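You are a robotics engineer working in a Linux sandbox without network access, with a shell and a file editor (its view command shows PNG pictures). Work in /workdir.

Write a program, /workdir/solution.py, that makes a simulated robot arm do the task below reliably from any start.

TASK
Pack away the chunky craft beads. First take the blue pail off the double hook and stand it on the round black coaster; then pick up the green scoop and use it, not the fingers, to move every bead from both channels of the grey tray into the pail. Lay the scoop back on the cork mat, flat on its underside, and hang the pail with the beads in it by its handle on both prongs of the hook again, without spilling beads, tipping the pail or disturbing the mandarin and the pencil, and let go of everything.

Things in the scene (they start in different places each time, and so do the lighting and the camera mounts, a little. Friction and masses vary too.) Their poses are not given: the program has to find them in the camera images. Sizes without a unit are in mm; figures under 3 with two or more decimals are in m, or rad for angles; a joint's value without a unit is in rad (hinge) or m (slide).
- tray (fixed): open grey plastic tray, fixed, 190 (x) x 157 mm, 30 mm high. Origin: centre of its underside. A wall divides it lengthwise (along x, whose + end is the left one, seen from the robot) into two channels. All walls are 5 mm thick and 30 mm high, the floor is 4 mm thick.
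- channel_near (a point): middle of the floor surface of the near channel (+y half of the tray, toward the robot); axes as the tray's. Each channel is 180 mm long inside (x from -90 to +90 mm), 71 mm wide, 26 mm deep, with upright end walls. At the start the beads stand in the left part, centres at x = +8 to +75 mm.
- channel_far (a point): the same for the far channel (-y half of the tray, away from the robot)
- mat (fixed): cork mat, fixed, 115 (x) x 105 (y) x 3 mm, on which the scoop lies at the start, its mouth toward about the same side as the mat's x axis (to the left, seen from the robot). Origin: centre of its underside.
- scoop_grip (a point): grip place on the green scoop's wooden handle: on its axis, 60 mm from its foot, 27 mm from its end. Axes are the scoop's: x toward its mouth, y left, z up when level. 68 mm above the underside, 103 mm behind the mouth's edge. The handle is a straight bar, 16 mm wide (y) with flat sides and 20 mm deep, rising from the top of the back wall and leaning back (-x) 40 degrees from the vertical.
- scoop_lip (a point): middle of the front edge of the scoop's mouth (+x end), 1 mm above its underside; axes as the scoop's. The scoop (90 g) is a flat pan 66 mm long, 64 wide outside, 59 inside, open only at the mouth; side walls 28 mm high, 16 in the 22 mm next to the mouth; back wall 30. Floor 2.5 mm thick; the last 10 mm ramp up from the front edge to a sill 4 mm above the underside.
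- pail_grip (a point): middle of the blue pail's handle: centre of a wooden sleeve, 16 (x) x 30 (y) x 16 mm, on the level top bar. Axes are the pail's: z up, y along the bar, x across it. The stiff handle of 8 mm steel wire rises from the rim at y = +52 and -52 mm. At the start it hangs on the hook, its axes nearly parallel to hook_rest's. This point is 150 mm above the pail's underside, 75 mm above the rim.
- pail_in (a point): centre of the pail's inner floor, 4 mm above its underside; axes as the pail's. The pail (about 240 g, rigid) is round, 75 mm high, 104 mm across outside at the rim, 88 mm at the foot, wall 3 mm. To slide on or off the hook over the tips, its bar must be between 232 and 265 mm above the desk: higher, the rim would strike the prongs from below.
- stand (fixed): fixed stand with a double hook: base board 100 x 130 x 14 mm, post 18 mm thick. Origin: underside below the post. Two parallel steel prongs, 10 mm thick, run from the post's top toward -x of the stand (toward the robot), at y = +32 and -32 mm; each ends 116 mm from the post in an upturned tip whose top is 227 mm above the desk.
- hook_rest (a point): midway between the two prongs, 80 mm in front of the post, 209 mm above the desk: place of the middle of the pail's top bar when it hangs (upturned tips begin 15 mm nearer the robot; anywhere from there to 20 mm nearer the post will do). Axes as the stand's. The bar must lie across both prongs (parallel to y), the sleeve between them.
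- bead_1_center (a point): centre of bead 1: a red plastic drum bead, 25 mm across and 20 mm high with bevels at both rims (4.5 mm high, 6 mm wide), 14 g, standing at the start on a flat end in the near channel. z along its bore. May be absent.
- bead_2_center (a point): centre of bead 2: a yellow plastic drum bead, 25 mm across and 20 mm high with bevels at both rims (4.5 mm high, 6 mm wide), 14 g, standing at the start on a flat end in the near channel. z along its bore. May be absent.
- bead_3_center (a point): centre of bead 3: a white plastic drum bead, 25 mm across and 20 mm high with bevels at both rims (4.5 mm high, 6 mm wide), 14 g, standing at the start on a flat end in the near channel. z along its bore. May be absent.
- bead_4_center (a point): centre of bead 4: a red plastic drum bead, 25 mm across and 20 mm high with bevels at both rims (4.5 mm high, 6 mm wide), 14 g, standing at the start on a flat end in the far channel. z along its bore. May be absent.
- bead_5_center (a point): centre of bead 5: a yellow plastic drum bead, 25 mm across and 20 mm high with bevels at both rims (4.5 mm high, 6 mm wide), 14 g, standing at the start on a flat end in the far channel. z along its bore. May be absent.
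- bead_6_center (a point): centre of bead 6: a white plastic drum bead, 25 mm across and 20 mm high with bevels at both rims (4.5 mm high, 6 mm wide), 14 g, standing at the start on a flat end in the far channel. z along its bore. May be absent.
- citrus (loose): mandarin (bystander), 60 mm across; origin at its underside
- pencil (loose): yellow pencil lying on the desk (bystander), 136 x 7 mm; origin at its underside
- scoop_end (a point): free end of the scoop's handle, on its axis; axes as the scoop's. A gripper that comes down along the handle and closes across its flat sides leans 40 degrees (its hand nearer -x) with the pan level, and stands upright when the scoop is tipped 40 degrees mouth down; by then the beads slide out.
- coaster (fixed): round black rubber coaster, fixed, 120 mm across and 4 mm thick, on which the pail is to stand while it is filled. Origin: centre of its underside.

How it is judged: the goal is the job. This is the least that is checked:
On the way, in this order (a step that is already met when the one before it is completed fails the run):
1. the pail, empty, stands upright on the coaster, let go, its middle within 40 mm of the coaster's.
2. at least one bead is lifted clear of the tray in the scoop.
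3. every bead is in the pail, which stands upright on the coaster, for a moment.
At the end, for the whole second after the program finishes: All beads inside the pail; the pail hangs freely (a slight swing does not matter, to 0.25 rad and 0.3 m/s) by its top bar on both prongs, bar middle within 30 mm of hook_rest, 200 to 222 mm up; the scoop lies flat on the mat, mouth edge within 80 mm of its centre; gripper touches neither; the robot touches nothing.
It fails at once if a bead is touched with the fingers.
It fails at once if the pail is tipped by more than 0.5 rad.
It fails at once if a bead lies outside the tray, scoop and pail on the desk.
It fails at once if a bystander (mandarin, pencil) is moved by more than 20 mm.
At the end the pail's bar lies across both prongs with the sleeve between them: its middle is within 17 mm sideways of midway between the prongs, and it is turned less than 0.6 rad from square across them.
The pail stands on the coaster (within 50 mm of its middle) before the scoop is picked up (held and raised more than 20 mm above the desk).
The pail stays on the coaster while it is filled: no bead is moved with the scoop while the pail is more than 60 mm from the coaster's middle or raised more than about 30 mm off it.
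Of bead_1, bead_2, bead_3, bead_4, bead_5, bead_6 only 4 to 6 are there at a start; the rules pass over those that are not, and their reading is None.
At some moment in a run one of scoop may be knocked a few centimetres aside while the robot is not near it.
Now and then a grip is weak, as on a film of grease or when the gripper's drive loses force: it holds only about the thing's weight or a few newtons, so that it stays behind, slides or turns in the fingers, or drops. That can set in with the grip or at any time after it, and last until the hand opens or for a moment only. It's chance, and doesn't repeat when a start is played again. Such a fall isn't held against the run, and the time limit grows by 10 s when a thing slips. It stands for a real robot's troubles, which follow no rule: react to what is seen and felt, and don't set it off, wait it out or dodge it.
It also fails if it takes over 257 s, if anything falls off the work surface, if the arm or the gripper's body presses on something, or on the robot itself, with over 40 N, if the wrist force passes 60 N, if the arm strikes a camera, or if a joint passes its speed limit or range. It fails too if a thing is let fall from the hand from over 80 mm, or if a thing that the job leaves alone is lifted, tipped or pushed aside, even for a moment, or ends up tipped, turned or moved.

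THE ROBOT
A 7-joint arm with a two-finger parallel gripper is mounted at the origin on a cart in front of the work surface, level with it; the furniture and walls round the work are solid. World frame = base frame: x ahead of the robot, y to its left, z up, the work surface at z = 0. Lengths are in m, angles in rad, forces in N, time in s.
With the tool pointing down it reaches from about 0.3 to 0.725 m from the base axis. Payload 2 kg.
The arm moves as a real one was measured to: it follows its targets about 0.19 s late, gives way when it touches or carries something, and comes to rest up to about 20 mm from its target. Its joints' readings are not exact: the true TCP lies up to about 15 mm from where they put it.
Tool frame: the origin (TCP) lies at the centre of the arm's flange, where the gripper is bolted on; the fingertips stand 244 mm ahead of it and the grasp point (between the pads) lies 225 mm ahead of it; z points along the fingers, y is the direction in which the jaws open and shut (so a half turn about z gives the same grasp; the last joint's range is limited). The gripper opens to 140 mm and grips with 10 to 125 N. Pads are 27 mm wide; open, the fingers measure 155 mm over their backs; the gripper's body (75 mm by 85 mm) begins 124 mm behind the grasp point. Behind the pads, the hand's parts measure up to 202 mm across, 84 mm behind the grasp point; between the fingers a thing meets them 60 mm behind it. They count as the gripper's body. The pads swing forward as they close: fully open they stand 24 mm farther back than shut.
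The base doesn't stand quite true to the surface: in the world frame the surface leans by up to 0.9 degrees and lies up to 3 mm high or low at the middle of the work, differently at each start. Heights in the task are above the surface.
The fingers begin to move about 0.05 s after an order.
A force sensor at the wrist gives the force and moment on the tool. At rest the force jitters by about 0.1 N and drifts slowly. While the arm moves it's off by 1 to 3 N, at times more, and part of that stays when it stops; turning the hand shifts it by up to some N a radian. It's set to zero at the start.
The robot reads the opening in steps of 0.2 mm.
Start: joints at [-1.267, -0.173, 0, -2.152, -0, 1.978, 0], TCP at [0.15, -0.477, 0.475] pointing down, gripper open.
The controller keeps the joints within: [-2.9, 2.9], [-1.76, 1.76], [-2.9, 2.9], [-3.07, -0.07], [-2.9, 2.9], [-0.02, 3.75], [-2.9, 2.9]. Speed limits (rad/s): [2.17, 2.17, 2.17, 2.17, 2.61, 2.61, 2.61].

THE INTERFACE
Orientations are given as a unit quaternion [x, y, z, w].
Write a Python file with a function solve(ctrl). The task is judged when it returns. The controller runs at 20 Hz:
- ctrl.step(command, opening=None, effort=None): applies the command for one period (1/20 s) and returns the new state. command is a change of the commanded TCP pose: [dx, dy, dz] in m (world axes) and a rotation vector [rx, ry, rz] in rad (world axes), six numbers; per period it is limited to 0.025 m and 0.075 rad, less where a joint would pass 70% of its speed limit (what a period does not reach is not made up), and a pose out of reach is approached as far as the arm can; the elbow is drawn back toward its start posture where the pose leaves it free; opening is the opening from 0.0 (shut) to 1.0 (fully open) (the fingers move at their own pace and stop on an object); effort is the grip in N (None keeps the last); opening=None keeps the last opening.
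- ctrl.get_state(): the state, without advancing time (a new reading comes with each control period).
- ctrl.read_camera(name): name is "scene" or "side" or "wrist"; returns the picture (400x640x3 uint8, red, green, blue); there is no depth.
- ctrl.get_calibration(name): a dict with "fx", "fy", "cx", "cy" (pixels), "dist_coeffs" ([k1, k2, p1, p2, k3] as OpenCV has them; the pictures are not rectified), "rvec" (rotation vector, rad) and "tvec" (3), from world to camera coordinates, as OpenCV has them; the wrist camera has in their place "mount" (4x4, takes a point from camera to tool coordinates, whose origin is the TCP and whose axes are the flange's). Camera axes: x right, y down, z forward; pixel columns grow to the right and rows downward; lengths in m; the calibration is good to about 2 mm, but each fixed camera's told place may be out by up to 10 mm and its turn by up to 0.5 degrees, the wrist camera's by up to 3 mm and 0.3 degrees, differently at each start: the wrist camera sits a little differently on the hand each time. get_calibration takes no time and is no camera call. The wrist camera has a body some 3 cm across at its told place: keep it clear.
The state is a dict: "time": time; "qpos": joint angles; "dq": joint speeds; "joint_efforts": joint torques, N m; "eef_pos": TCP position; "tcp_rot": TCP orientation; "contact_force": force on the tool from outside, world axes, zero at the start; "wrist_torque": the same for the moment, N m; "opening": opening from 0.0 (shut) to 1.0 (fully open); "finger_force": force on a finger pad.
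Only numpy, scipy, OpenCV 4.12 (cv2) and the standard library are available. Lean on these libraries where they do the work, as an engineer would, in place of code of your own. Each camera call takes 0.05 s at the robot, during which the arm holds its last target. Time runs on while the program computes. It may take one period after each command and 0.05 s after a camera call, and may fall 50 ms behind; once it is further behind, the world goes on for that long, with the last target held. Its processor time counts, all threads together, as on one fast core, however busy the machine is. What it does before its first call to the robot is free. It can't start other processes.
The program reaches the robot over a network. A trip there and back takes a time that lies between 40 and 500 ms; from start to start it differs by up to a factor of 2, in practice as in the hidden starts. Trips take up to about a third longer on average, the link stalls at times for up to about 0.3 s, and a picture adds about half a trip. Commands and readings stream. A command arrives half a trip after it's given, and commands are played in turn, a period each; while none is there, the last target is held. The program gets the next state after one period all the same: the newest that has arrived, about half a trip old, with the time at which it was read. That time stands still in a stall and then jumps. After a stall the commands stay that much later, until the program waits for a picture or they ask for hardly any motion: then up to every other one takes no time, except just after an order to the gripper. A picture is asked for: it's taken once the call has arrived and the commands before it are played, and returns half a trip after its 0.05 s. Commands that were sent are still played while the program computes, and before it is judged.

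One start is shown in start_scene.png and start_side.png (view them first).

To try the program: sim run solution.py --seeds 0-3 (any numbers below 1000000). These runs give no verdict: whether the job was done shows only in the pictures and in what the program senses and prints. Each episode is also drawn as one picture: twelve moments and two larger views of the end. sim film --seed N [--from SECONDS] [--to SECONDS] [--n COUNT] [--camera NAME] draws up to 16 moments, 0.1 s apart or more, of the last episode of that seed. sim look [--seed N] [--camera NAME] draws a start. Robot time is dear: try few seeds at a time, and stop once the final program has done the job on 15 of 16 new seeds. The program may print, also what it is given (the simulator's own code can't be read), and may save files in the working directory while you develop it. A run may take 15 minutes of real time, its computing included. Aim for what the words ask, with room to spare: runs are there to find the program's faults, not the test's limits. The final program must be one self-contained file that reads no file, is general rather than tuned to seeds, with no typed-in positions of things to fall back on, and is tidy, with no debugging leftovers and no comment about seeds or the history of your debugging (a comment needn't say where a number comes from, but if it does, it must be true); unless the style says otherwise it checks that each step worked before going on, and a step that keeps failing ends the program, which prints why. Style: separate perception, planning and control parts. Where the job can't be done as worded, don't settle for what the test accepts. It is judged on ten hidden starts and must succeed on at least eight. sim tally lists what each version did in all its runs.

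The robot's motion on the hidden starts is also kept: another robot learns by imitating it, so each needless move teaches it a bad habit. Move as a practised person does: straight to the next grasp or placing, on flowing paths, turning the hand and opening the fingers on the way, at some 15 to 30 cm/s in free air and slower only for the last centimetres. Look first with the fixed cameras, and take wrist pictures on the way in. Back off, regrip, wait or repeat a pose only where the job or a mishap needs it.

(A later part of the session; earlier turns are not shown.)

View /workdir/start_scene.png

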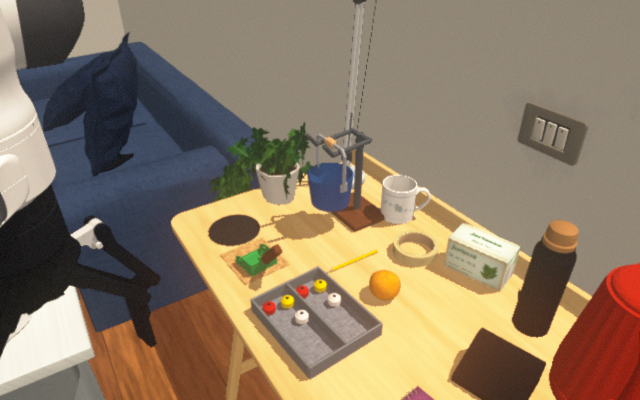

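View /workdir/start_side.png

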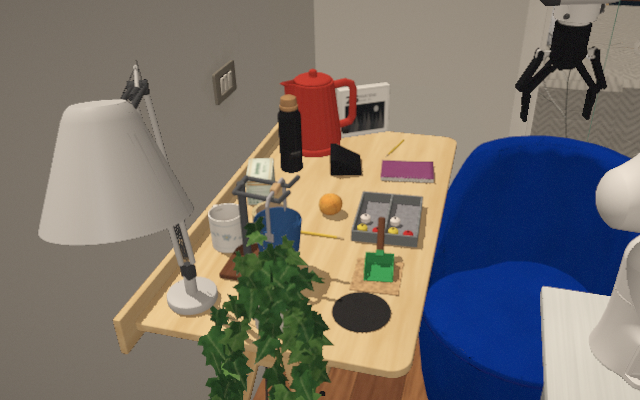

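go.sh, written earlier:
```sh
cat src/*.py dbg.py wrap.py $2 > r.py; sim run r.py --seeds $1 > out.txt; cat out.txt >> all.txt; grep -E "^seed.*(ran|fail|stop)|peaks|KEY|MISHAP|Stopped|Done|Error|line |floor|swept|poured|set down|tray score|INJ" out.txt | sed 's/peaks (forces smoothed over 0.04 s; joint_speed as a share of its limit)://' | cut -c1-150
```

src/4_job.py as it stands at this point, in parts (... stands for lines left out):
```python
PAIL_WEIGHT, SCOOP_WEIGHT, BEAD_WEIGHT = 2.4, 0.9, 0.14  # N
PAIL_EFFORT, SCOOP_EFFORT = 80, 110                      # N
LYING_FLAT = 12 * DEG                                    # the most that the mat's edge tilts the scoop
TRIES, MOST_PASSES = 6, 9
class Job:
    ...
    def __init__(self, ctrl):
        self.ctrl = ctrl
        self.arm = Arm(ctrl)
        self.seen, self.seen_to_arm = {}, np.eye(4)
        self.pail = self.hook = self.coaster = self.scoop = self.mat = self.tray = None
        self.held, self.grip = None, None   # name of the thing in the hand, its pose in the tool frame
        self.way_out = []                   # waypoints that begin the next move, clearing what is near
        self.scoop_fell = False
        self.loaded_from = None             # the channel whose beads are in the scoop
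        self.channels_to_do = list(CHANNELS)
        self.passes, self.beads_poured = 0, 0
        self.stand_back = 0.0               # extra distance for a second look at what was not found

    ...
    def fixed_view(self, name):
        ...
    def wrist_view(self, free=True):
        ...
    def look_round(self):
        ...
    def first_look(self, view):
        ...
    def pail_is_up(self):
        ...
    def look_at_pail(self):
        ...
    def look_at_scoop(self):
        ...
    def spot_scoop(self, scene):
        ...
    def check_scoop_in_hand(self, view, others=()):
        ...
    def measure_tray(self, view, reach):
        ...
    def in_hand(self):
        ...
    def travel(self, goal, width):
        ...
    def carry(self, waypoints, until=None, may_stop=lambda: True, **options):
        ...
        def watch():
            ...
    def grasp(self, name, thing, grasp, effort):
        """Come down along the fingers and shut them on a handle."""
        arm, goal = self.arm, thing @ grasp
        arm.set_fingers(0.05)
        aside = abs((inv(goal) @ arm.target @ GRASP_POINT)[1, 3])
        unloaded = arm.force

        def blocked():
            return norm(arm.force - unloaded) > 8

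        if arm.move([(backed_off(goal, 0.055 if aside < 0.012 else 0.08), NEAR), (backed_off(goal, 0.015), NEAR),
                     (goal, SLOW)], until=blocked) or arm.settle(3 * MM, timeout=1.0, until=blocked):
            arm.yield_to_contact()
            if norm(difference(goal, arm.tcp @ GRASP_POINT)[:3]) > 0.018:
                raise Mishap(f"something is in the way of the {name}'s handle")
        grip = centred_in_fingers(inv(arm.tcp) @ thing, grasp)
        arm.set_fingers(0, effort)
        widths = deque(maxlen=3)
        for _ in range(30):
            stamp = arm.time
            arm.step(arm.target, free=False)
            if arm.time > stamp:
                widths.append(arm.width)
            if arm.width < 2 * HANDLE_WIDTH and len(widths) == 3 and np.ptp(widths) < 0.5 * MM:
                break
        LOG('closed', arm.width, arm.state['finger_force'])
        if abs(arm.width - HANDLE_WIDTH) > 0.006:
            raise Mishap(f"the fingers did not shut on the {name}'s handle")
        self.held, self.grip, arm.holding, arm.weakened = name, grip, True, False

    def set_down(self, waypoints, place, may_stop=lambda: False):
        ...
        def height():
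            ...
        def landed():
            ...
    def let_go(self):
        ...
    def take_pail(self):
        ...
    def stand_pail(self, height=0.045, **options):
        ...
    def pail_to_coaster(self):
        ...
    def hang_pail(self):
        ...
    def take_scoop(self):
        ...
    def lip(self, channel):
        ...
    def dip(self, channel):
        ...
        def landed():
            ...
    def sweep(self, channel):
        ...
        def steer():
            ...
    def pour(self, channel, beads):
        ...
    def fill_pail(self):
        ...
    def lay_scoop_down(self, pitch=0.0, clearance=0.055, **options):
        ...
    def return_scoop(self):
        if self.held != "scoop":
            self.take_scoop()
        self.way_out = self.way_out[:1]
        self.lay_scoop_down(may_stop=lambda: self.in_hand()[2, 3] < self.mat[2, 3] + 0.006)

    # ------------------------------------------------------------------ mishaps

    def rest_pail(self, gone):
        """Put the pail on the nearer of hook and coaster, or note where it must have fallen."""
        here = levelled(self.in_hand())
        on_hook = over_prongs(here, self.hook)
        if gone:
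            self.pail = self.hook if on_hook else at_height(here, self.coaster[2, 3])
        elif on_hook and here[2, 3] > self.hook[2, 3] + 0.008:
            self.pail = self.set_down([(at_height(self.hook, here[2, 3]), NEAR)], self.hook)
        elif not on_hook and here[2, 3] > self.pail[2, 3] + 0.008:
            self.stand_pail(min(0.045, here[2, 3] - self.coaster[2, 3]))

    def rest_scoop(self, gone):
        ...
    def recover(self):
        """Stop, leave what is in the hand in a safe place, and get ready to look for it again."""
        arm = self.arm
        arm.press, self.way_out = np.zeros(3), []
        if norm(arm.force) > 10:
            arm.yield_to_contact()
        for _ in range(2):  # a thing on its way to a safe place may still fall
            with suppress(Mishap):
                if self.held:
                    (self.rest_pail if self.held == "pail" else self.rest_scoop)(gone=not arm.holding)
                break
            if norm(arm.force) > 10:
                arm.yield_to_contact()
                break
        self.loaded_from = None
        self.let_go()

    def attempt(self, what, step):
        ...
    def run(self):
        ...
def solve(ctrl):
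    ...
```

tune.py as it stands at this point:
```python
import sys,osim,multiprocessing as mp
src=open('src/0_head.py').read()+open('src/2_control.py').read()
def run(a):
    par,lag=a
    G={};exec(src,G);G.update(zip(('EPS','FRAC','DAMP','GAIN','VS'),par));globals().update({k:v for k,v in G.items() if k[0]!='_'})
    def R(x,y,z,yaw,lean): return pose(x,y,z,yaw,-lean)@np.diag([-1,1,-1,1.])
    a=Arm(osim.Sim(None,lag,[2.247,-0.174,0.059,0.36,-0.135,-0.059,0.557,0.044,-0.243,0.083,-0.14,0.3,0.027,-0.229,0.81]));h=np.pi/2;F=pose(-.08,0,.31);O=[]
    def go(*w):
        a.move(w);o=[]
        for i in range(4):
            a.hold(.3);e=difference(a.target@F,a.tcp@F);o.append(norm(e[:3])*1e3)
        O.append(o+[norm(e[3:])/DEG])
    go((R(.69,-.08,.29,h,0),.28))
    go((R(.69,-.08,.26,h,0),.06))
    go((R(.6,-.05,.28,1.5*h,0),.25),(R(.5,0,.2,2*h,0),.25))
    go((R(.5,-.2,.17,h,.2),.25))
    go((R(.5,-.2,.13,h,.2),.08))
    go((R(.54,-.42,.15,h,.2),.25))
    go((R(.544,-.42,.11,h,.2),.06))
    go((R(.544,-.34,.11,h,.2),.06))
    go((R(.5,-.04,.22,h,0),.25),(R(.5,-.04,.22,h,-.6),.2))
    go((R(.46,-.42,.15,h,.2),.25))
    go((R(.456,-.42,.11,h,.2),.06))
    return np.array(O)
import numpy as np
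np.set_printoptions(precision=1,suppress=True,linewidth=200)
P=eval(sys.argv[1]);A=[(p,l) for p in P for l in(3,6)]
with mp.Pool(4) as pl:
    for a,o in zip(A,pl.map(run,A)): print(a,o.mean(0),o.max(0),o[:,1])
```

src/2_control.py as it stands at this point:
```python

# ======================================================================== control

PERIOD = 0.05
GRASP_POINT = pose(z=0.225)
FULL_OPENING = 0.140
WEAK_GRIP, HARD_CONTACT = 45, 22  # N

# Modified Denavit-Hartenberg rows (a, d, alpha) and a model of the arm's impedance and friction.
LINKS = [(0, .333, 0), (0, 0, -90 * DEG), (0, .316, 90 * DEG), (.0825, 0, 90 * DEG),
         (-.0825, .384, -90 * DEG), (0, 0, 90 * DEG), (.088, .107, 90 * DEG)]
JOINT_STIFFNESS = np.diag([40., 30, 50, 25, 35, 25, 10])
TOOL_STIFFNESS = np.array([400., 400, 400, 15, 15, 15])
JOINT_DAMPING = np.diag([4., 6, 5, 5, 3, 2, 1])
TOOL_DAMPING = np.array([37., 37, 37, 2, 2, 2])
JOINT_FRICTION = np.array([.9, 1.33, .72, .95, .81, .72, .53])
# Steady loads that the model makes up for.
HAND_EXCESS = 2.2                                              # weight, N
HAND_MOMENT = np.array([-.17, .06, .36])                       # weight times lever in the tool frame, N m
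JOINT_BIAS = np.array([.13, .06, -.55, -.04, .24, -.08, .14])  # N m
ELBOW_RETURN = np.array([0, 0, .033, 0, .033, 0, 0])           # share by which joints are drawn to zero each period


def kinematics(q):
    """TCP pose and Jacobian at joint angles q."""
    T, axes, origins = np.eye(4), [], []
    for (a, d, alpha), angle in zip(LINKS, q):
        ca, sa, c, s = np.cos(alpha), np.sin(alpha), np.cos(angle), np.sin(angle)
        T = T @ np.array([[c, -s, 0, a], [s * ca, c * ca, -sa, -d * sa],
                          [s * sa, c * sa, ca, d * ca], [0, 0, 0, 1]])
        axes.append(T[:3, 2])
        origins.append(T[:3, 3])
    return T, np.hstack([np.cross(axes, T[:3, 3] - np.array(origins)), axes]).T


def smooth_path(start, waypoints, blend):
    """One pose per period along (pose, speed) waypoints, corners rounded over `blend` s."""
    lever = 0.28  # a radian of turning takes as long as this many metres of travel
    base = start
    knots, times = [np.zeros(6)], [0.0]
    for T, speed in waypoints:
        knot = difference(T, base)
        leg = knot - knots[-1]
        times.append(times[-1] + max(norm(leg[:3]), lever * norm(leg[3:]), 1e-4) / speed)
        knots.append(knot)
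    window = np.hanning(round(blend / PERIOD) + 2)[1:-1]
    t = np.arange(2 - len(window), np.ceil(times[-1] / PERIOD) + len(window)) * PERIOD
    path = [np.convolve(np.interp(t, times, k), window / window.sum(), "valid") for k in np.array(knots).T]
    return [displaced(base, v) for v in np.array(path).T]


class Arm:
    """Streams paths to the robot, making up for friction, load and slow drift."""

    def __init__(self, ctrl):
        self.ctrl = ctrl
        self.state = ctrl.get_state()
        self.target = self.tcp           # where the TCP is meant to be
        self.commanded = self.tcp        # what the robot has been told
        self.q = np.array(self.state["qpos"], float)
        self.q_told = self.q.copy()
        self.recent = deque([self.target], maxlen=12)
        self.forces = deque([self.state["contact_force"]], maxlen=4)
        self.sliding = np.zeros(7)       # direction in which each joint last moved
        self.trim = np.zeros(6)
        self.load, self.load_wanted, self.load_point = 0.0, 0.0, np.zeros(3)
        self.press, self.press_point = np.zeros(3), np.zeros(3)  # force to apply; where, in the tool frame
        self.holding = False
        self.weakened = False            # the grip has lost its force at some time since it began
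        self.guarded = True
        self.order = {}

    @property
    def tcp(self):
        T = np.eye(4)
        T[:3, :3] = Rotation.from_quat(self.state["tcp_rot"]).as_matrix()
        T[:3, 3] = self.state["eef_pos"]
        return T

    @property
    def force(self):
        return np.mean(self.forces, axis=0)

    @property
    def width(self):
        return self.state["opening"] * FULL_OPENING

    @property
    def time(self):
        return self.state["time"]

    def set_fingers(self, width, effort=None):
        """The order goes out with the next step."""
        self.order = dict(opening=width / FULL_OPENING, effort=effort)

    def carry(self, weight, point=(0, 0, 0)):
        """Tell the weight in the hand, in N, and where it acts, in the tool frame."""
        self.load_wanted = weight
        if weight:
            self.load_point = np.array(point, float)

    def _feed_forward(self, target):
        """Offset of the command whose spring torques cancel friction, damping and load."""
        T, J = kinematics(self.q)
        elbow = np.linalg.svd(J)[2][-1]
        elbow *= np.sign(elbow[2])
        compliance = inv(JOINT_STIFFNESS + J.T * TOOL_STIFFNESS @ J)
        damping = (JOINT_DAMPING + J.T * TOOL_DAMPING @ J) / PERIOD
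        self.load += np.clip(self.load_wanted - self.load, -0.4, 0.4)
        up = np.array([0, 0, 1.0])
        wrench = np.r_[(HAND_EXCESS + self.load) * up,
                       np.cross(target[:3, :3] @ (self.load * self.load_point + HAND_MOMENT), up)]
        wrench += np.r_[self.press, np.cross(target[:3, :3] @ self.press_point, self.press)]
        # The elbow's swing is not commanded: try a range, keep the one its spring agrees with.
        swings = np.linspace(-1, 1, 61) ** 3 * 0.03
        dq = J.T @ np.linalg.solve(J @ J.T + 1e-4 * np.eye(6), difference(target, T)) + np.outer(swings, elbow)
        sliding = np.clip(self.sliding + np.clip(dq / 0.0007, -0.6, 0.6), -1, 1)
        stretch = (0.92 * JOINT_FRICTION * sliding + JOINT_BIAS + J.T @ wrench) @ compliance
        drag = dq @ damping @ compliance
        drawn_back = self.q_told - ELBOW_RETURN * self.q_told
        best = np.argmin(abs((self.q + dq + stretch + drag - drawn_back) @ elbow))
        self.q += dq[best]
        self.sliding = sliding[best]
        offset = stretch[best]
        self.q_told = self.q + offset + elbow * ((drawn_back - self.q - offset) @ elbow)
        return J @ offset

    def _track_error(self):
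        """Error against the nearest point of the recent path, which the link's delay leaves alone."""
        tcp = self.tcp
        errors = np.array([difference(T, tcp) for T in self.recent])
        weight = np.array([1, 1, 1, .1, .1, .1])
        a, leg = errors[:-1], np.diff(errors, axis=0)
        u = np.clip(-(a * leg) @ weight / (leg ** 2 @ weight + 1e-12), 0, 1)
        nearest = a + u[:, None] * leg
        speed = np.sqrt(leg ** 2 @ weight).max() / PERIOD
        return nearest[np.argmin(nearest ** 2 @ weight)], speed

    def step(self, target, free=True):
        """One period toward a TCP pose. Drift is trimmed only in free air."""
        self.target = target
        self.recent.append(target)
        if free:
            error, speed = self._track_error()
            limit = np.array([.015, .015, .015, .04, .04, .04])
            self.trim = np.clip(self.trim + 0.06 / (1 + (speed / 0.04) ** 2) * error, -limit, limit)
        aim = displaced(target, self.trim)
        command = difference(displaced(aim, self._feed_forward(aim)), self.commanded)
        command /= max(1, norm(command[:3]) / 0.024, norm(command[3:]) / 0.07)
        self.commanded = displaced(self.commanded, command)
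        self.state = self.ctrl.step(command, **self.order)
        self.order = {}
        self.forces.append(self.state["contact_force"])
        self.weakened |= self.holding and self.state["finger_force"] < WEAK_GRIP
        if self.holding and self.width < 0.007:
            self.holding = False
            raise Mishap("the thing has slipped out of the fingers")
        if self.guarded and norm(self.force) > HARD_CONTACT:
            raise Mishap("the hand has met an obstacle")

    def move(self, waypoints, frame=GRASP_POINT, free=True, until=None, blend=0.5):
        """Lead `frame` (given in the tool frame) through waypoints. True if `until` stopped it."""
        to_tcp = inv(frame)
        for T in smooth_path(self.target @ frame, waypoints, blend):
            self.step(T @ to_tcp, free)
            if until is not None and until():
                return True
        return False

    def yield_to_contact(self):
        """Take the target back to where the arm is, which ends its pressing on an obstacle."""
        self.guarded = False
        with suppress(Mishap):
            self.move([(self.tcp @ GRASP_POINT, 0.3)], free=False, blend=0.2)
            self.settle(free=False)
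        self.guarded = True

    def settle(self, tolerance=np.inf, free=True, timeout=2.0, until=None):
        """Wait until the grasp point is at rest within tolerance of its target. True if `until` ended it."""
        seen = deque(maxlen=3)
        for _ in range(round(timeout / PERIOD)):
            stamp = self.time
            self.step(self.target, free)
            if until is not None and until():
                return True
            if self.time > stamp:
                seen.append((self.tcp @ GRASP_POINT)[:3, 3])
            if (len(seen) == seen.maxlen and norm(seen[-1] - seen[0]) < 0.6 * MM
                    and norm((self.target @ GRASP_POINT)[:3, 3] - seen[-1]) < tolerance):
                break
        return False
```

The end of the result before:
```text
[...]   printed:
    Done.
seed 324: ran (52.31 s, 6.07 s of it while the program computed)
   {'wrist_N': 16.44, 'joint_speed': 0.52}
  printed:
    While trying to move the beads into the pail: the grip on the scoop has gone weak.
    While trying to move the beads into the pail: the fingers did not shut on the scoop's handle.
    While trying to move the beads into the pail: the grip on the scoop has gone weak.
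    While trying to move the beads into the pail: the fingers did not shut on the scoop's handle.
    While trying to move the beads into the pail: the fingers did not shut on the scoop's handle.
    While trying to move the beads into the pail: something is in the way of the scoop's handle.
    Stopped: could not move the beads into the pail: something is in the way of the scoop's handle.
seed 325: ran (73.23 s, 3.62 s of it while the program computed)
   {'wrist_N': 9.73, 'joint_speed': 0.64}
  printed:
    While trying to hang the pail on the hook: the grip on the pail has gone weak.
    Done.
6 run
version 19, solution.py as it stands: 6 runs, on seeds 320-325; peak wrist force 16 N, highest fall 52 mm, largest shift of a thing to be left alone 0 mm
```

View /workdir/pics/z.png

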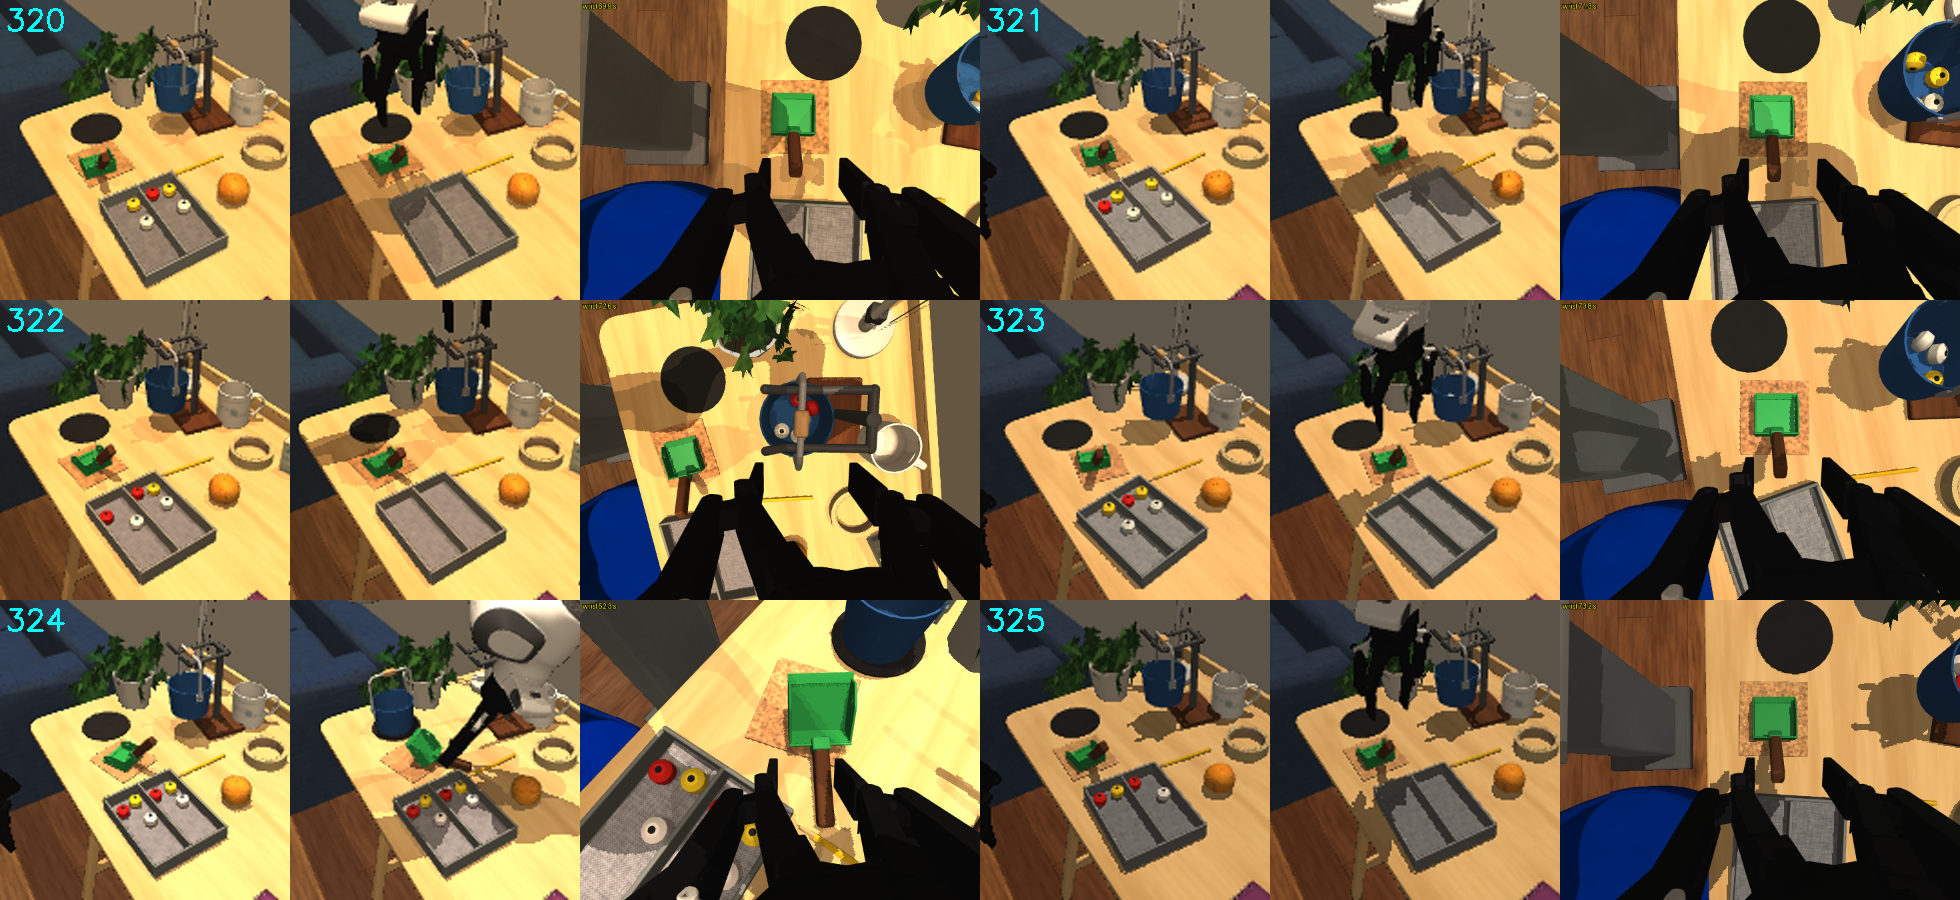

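```bash
cd /workdir && sim film --seed 324 --from 17 --to 32 --n 16 --camera side; sim film --seed 324 --from 33 --to 52 --n 16 --camera side; sim film --seed 324 --from 17 --to 52 --n 16 --camera wrist; cat inj.py; cat plan.json
```

```text
picture: /workdir/pics/part_3_324.png
picture: /workdir/pics/part_4_324.png
picture: /workdir/pics/part_5_324.png

# test-only fault injection: key -> (log word, occurrence, delay, kind)
import json
PLAN=json.load(open('plan.json'))
_step=Rec.step
_I={'n':0,'t':None,'on':None}
def step(s,cmd,opening=None,effort=None):
    key='%d'%abs(s.c.get_calibration('scene')['tvec']@[1e5,1e6,1e4]);word,occ,delay,kind=PLAN[key];now=s.c.get_state()['time']
    if _I['t'] is None and sum(word in l for l in _S['log'] if not l[7:].startswith(' '))>=occ: _I['t']=now+delay
    if _I['t'] and _I['on'] is None and now>_I['t']:
        _I['on']=now;LOG('INJ',kind)
        if kind=='drop': opening=.15
        else: opening=float(kind)
    elif _I['on'] and _I['on']>0:
        if opening is not None: _I['on']=-1
        elif kind!='drop' and now>_I['on']+.4 and s.c.get_state()['finger_force']<.01: opening=0.;_I['on']=-1
        elif kind=='drop' and now>_I['on']+.3: opening=0.;_I['on']=-1
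    return _step(s,cmd,opening=opening,effort=effort)
Rec.step=step
{"166576":["closed",3,1.0,"0.1135"],"206646":["poured",1,1.0,"0.1145"],"195528":["swept",1,1.0,"0.1145"],"179901":["closed",3,1.4,"drop"],"183832":["poured",1,0.6,"drop"],"203059":["closed",2,1.2,"0.1145"]}
```

View /workdir/pics/part_3_324.png

View /workdir/pics/part_4_324.png

View /workdir/pics/part_5_324.png

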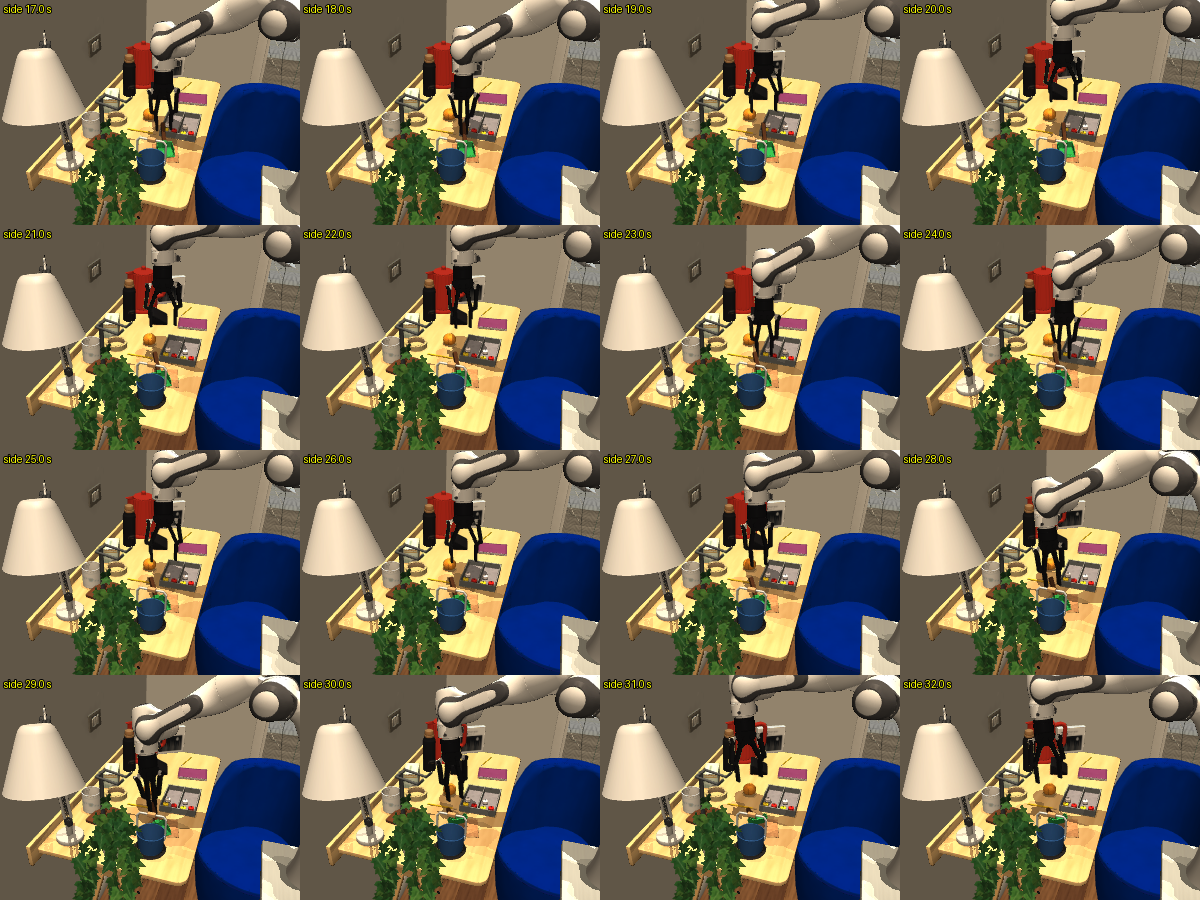

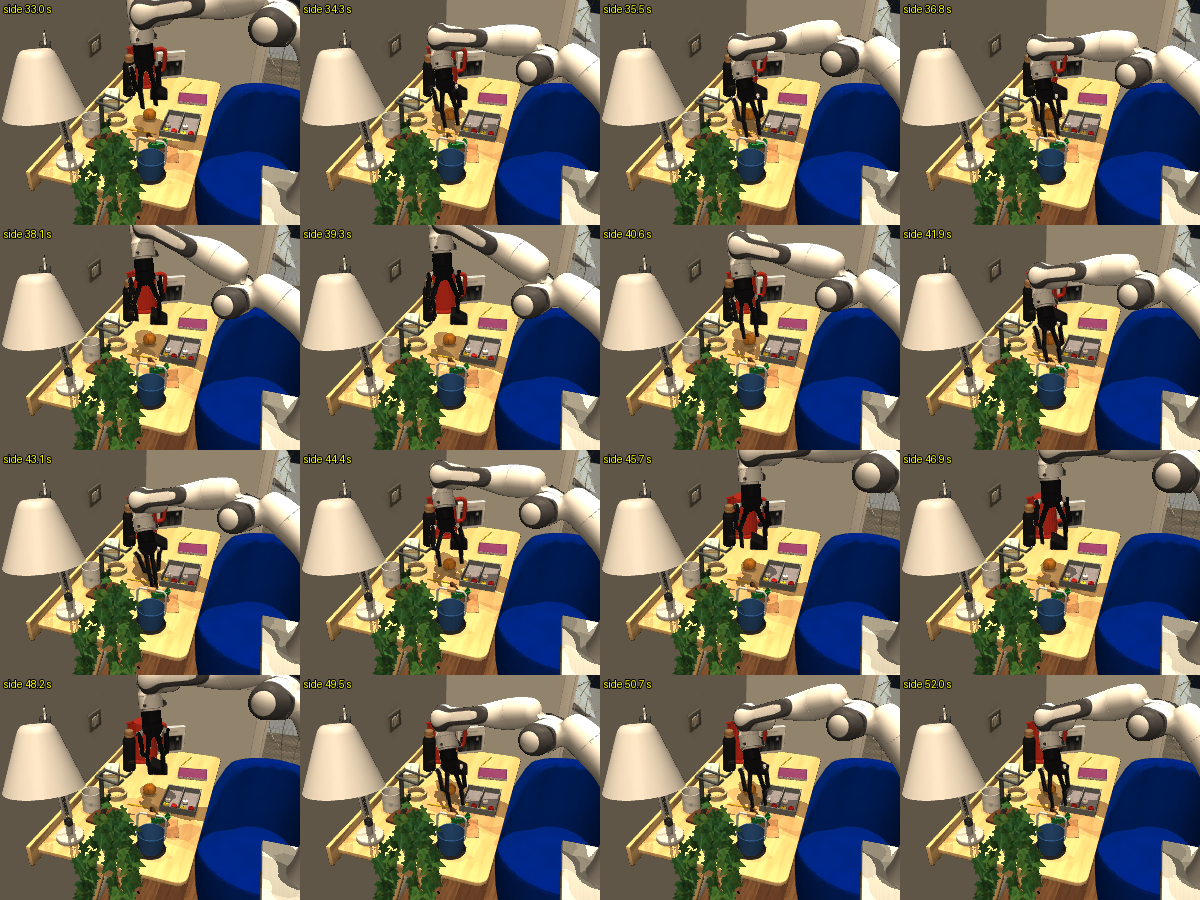

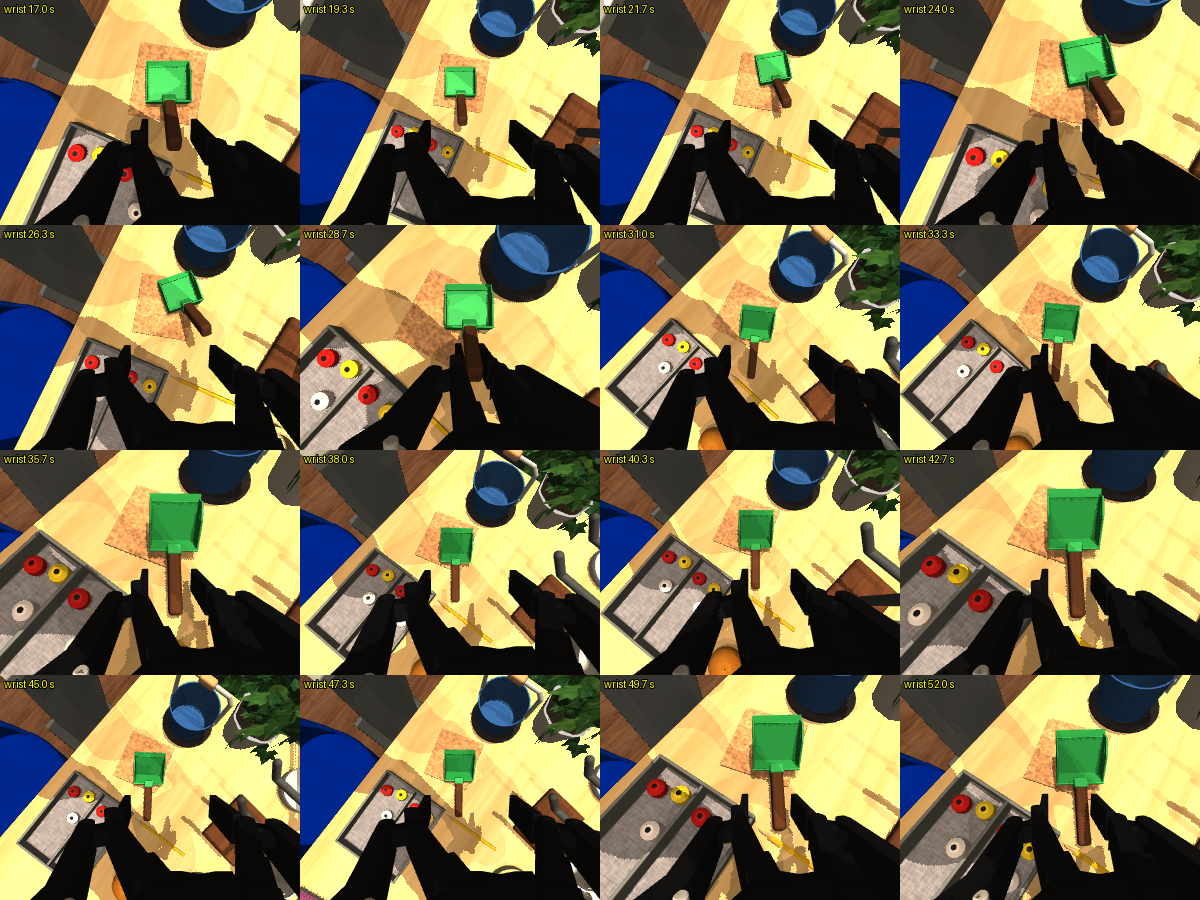

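```bash
cd /workdir && sim film --seed 324 --from 27.8 --to 30.2 --n 16 --camera scene; sim film --seed 324 --from 34.0 --to 37 --n 16 --camera scene; python3 - <<'E'
import cv2,numpy as np
out=[]
for n in (6,7):
    im=cv2.imread('pics/part_%d_324.png'%n);t=[cv2.resize(im[r*225+85:r*225+195,c*300+85:c*300+195],(240,240),interpolation=cv2.INTER_CUBIC) for r in range(4) for c in range(4)]
    out+=[np.hstack(t[:8]),np.hstack(t[8:])]
cv2.imwrite('pics/z.png',np.vstack(out))
E
```

View /workdir/pics/z.png

```text
picture: /workdir/pics/part_6_324.png
picture: /workdir/pics/part_7_324.png
```

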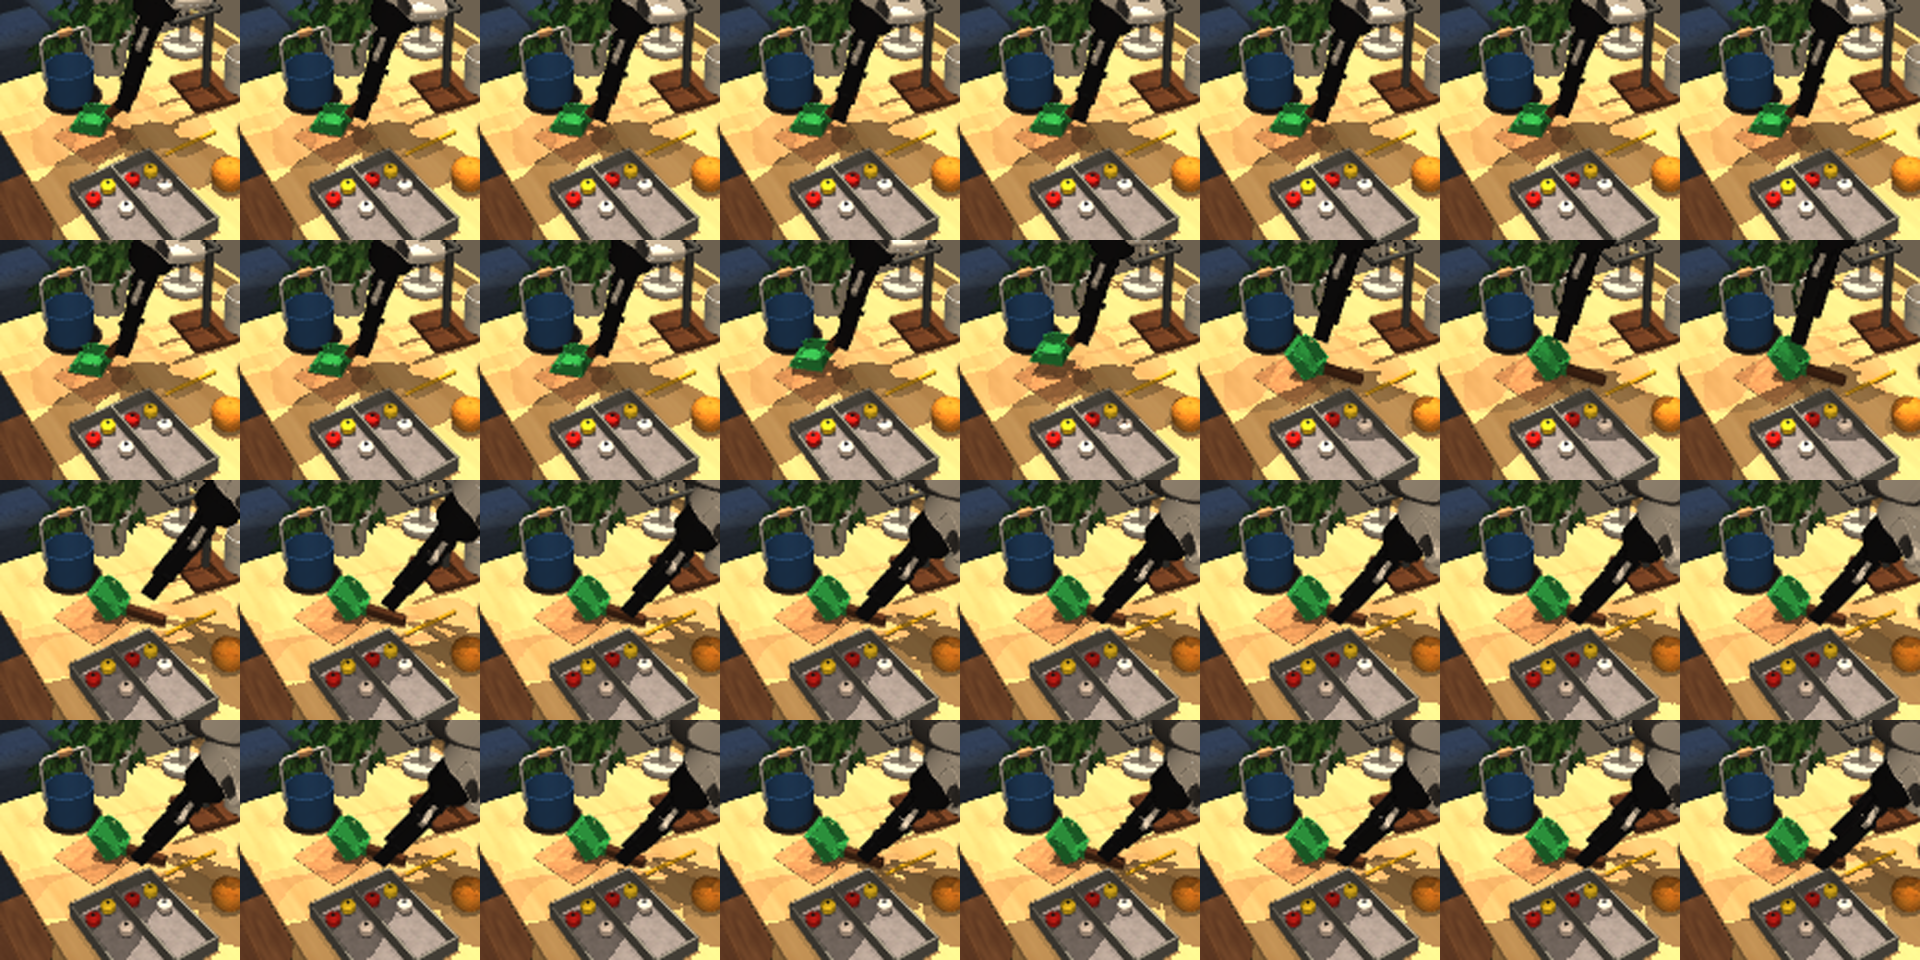

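```bash
cd /workdir && sed -i 's/=PLAN\[key\]/=PLAN.get(key,PLAN["*"])/' inj.py && echo '{"*":["closed",2,0.75,"drop"]}' > plan.json && sh go.sh 324-325 inj.py "|closed| scoop \[" 
```

```text
seed 324: ran (75.73 s, 5.97 s of it while the program computed)
   {'wrist_N': 7.67, 'joint_speed': 0.52}
    KEY 198493
      7.97 closed 0.013 79.1058
     15.93 scoop [515.3 -91.1   9.5 113.8   0.3  -0.3] mat [ 530.2 -122.8    7.1  104.3    0.    -0.1]
     17.73 closed 0.0135 107.0555
     18.49 INJ drop
     18.64 MISHAP the grip on the scoop has gone weak
     22.90 scoop [525.3 -89.8   7.7  85.5  -0.1   0.1] mat [ 529.2 -126.9    5.   104.3    0.    -0.1]
     25.58 closed 0.0137 107.0391
     25.75 MISHAP the grip on the scoop has gone weak
     29.40 scoop [525.1 -87.5   8.8  85.    0.   -0.6] mat [ 529.8 -124.6    6.2  104.3    0.1   -0.1]
     32.25 closed 0.0132 107.0859
     66.32 closed 0.0132 78.4291
    Done.
seed 325: ran (97.26 s, 7.02 s of it while the program computed)
   {'wrist_N': 18.25, 'joint_speed': 0.66}
    KEY 188328
      8.32 closed 0.0132 79.4631
     17.10 scoop [490.3 -83.3   4.3  93.5   0.1  -0.3] mat [ 495.8 -110.1    1.8   86.9    0.    -0.1]
     18.96 closed 0.0137 107.0389
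     19.76 INJ drop
     19.90 MISHAP the grip on the scoop has gone weak
     23.23 scoop [ 474.5 -201.5   69.    90.6  -56.8   -6.3] mat [ 495.8 -110.1    1.8   86.9    0.    -0.1]
     25.43 MISHAP something is in the way of the scoop's handle
     28.83 scoop [ 473.6 -202.4   64.5   90.7  -56.1   -6.6] mat [ 495.8 -110.1    1.8   86.9    0.    -0.1]
     32.13 closed 0.0107 108.9017
     38.24 scoop [494.7 -75.7   4.3  86.    0.   -0.4] mat [ 495.4 -110.8    1.9   86.8    0.1   -0.2]
     40.14 closed 0.0135 107.1444
     74.32 closed 0.0132 78.9394
     85.22 scoop [501.1 -38.9   2.8  84.5   0.3  -1.1] mat [ 496.  -110.3    2.6   86.9    0.1   -0.2]
     87.02 closed 0.0137 107.0156
     87.17 MISHAP the grip on the scoop has gone weak
     90.51 scoop [501.2 -40.7   3.2  84.    1.1  -0.9] mat [496.  -98.4   3.8  86.4   0.1  -0.2]
     92.66 closed 0.0135 107.0627
    Done.
```

```bash
cd /workdir && python3 - <<'E'
p='src/4_job.py';s=open(p).read()
s=s.replace('''        self.held, self.grip = None, None   # name of the thing in the hand, its pose in the tool frame
''','''        self.held, self.grip = None, None   # name of the thing in the hand, its pose in the tool frame
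        self.taken_at = None                # where the hand grasped it
''')
s=s.replace('''        if abs(arm.width - HANDLE_WIDTH) > 0.006:
            raise Mishap(f"the fingers did not shut on the {name}'s handle")
        self.held, self.grip, arm.holding, arm.weakened = name, grip, True, False
''','''        if not EMPTY_WIDTH < arm.width < HANDLE_WIDTH + 0.006:
            raise Mishap(f"the fingers did not shut on the {name}'s handle")
        self.held, self.grip, self.taken_at = name, grip, arm.target @ GRASP_POINT
        arm.holding, arm.weakened = True, False
''')
s=s.replace('''    def rest_pail(self, gone):''','''    def only_lifted(self):
        """Whether the held thing, with the commands still under way, stays just above where it was taken."""
        shift = difference(self.arm.target @ GRASP_POINT, self.taken_at)
        return self.arm.holding and norm(shift[:2]) < 0.02 and abs(shift[2]) < 0.06

    def put_back(self):
        self.arm.carry(0)
        self.arm.move([(self.taken_at, NEAR)], free=False, blend=0.3)
        self.arm.settle(6 * MM, free=False, timeout=1.0)

    def rest_pail(self, gone):''')
s=s.replace('''                if self.held:
                    (self.rest_pail if''','''                if self.held and self.only_lifted():
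                    self.put_back()
                elif self.held:
                    (self.rest_pail if''')
open(p,'w').write(s)
p='src/2_control.py';s=open(p).read()
s=s.replace('''FULL_OPENING = 0.140
''','''FULL_OPENING, EMPTY_WIDTH = 0.140, 0.005
''').replace("self.width < 0.007","self.width < EMPTY_WIDTH")
open(p,'w').write(s)
E
cat > inj2.py <<'E'

_take=Job.take_scoop;_n=[0]
def take(self):
    _take(self);_n[0]+=1
    if _n[0]==1:
        self.way_out=[];heel=pose(.035,.02,.012)@self.mat@pose(x=-.033,yaw=30*DEG,pitch=-30*DEG)
        self.carry([(raised(self.scoop,.03),NEAR),(heel@inv(PAN_HEEL),SLOW)],may_stop=lambda:False);self.arm.settle()
        self.scoop=at_height(levelled(self.in_hand()),self.mat[2,3]+.003);self.let_go();self.scoop_fell=True;LOG('INJ tipped');raise Mishap('inj')
    raise Failure('test over')
Job.take_scoop=take
E
sh go.sh 324-327 inj2.py "|closed| scoop \["
```

```text
seed 324: ran (45.96 s, 6.59 s of it while the program computed)
   {'wrist_N': 34.11, 'joint_speed': 0.53}
    KEY 198493
      8.18 closed 0.013 79.1324
     16.62 scoop [515.1 -91.    9.6 113.8   0.3  -0.3] mat [ 530.1 -122.6    7.2  104.3    0.    -0.1]
     18.47 closed 0.0135 107.0553
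     22.62 INJ tipped
     22.62 MISHAP inj
     26.42 scoop [478.8 -48.9   4.2 149.5   1.4   1.1] mat [ 533.9 -120.6    4.8  103.3    0.    -0.1]
     29.27 MISHAP something is in the way of the scoop's handle
     31.40 scoop [474.3 -49.3   5.4 150.    0.9   0.7] mat [ 531.3 -119.8    5.8  103.9    0.1   -0.1]
     33.11 MISHAP something is in the way of the scoop's handle
     34.65 MISHAP the hand has met an obstacle
     39.32 scoop [475.5 -51.9   6.  149.7   1.    0.4] mat [ 532.  -122.4    6.4  104.     0.1   -0.1]
     40.73 MISHAP something is in the way of the scoop's handle
     42.78 scoop [474.4 -51.    5.  150.    1.2   0.2] mat [ 531.3 -121.6    5.5  104.1    0.1   -0. ]
     44.38 MISHAP something is in the way of the scoop's handle
    Stopped: could not move the beads into the pail: something is in the way of the scoop's handle.
seed 325: ran (34.44 s, 5.42 s of it while the program computed)
   {'wrist_N': 8.7, 'joint_speed': 0.6}
    KEY 188328
      8.59 closed 0.013 79.5447
     17.98 scoop [489.6 -84.4   5.1  93.6   0.2  -0.2] mat [ 495.3 -111.     2.6   86.9    0.1   -0.1]
     19.78 closed 0.0135 107.0675
     24.03 INJ tipped
     24.03 MISHAP inj
     29.98 scoop [501.1 -64.6  -0.8 113.9   0.3   0.2] mat [ 494.3 -110.9   -1.1   86.5    0.1   -0.1]
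     32.93 closed 0.0148 106.6176
    Stopped: test over.
seed 326: ran (63.38 s, 6.38 s of it while the program computed)
   {'wrist_N': 12.24, 'joint_speed': 0.52}
    KEY 140000
      8.18 closed 0.013 79.3204
      8.47 MISHAP the grip on the pail has gone weak
     15.02 closed 0.0132 79.2508
     24.93 scoop [ 486.6 -104.7    5.9   86.3    0.    -0.7] mat [ 524.7 -114.6    5.1   86.4   -0.    -0.1]
     26.88 closed 0.0137 107.0075
     32.08 INJ tipped
     32.08 MISHAP inj
     35.84 scoop [538.1 -63.    4.4 117.    0.2   0.6] mat [ 526.1 -111.5    3.7   85.5    0.    -0.1]
     38.96 closed 0.0 0.0
     38.96 MISHAP the fingers did not shut on the scoop's handle
     42.11 scoop [536.3 -61.6   3.7 117.    0.2   0. ] mat [ 524.1 -110.2    2.7   85.7    0.    -0. ]
     44.81 closed 0.0 0.0
     44.81 MISHAP the fingers did not shut on the scoop's handle
     47.33 scoop [542.1 -61.4  -1.3 117.1   0.3  -0.7] mat [ 530.2 -110.3   -2.3   85.6    0.    -0.1]
     50.20 closed 0.0 0.0
     50.20 MISHAP the fingers did not shut on the scoop's handle
     53.00 scoop [539.  -60.9  -1.1 117.1  -0.1  -0.8] mat [ 526.4 -110.    -2.8   85.5    0.    -0. ]
     55.86 closed 0.0 0.0
     55.86 MISHAP the fingers did not shut on the scoop's handle
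     58.53 scoop [536.2 -62.5   4.4 117.2   0.2   0. ] mat [ 524.4 -111.1    3.5   85.7    0.    -0. ]
     61.35 closed 0.0 0.0
     61.35 MISHAP the fingers did not shut on the scoop's handle
    Stopped: could not move the beads into the pail: the fingers did not shut on the scoop's handle.
seed 327: ran (31.27 s, 8.63 s of it while the program computed)
   {'wrist_N': 10.3, 'joint_speed': 0.56}
    KEY 189323
      8.36 closed 0.013 79.3217
     18.02 MISHAP cannot make out the scoop
     20.52 MISHAP cannot make out the fallen scoop
     22.76 MISHAP cannot make out the fallen scoop
     25.67 MISHAP cannot make out the fallen scoop
     27.90 MISHAP cannot make out the fallen scoop
     29.85 MISHAP cannot make out the fallen scoop
    Stopped: could not move the beads into the pail: cannot make out the fallen scoop.
```

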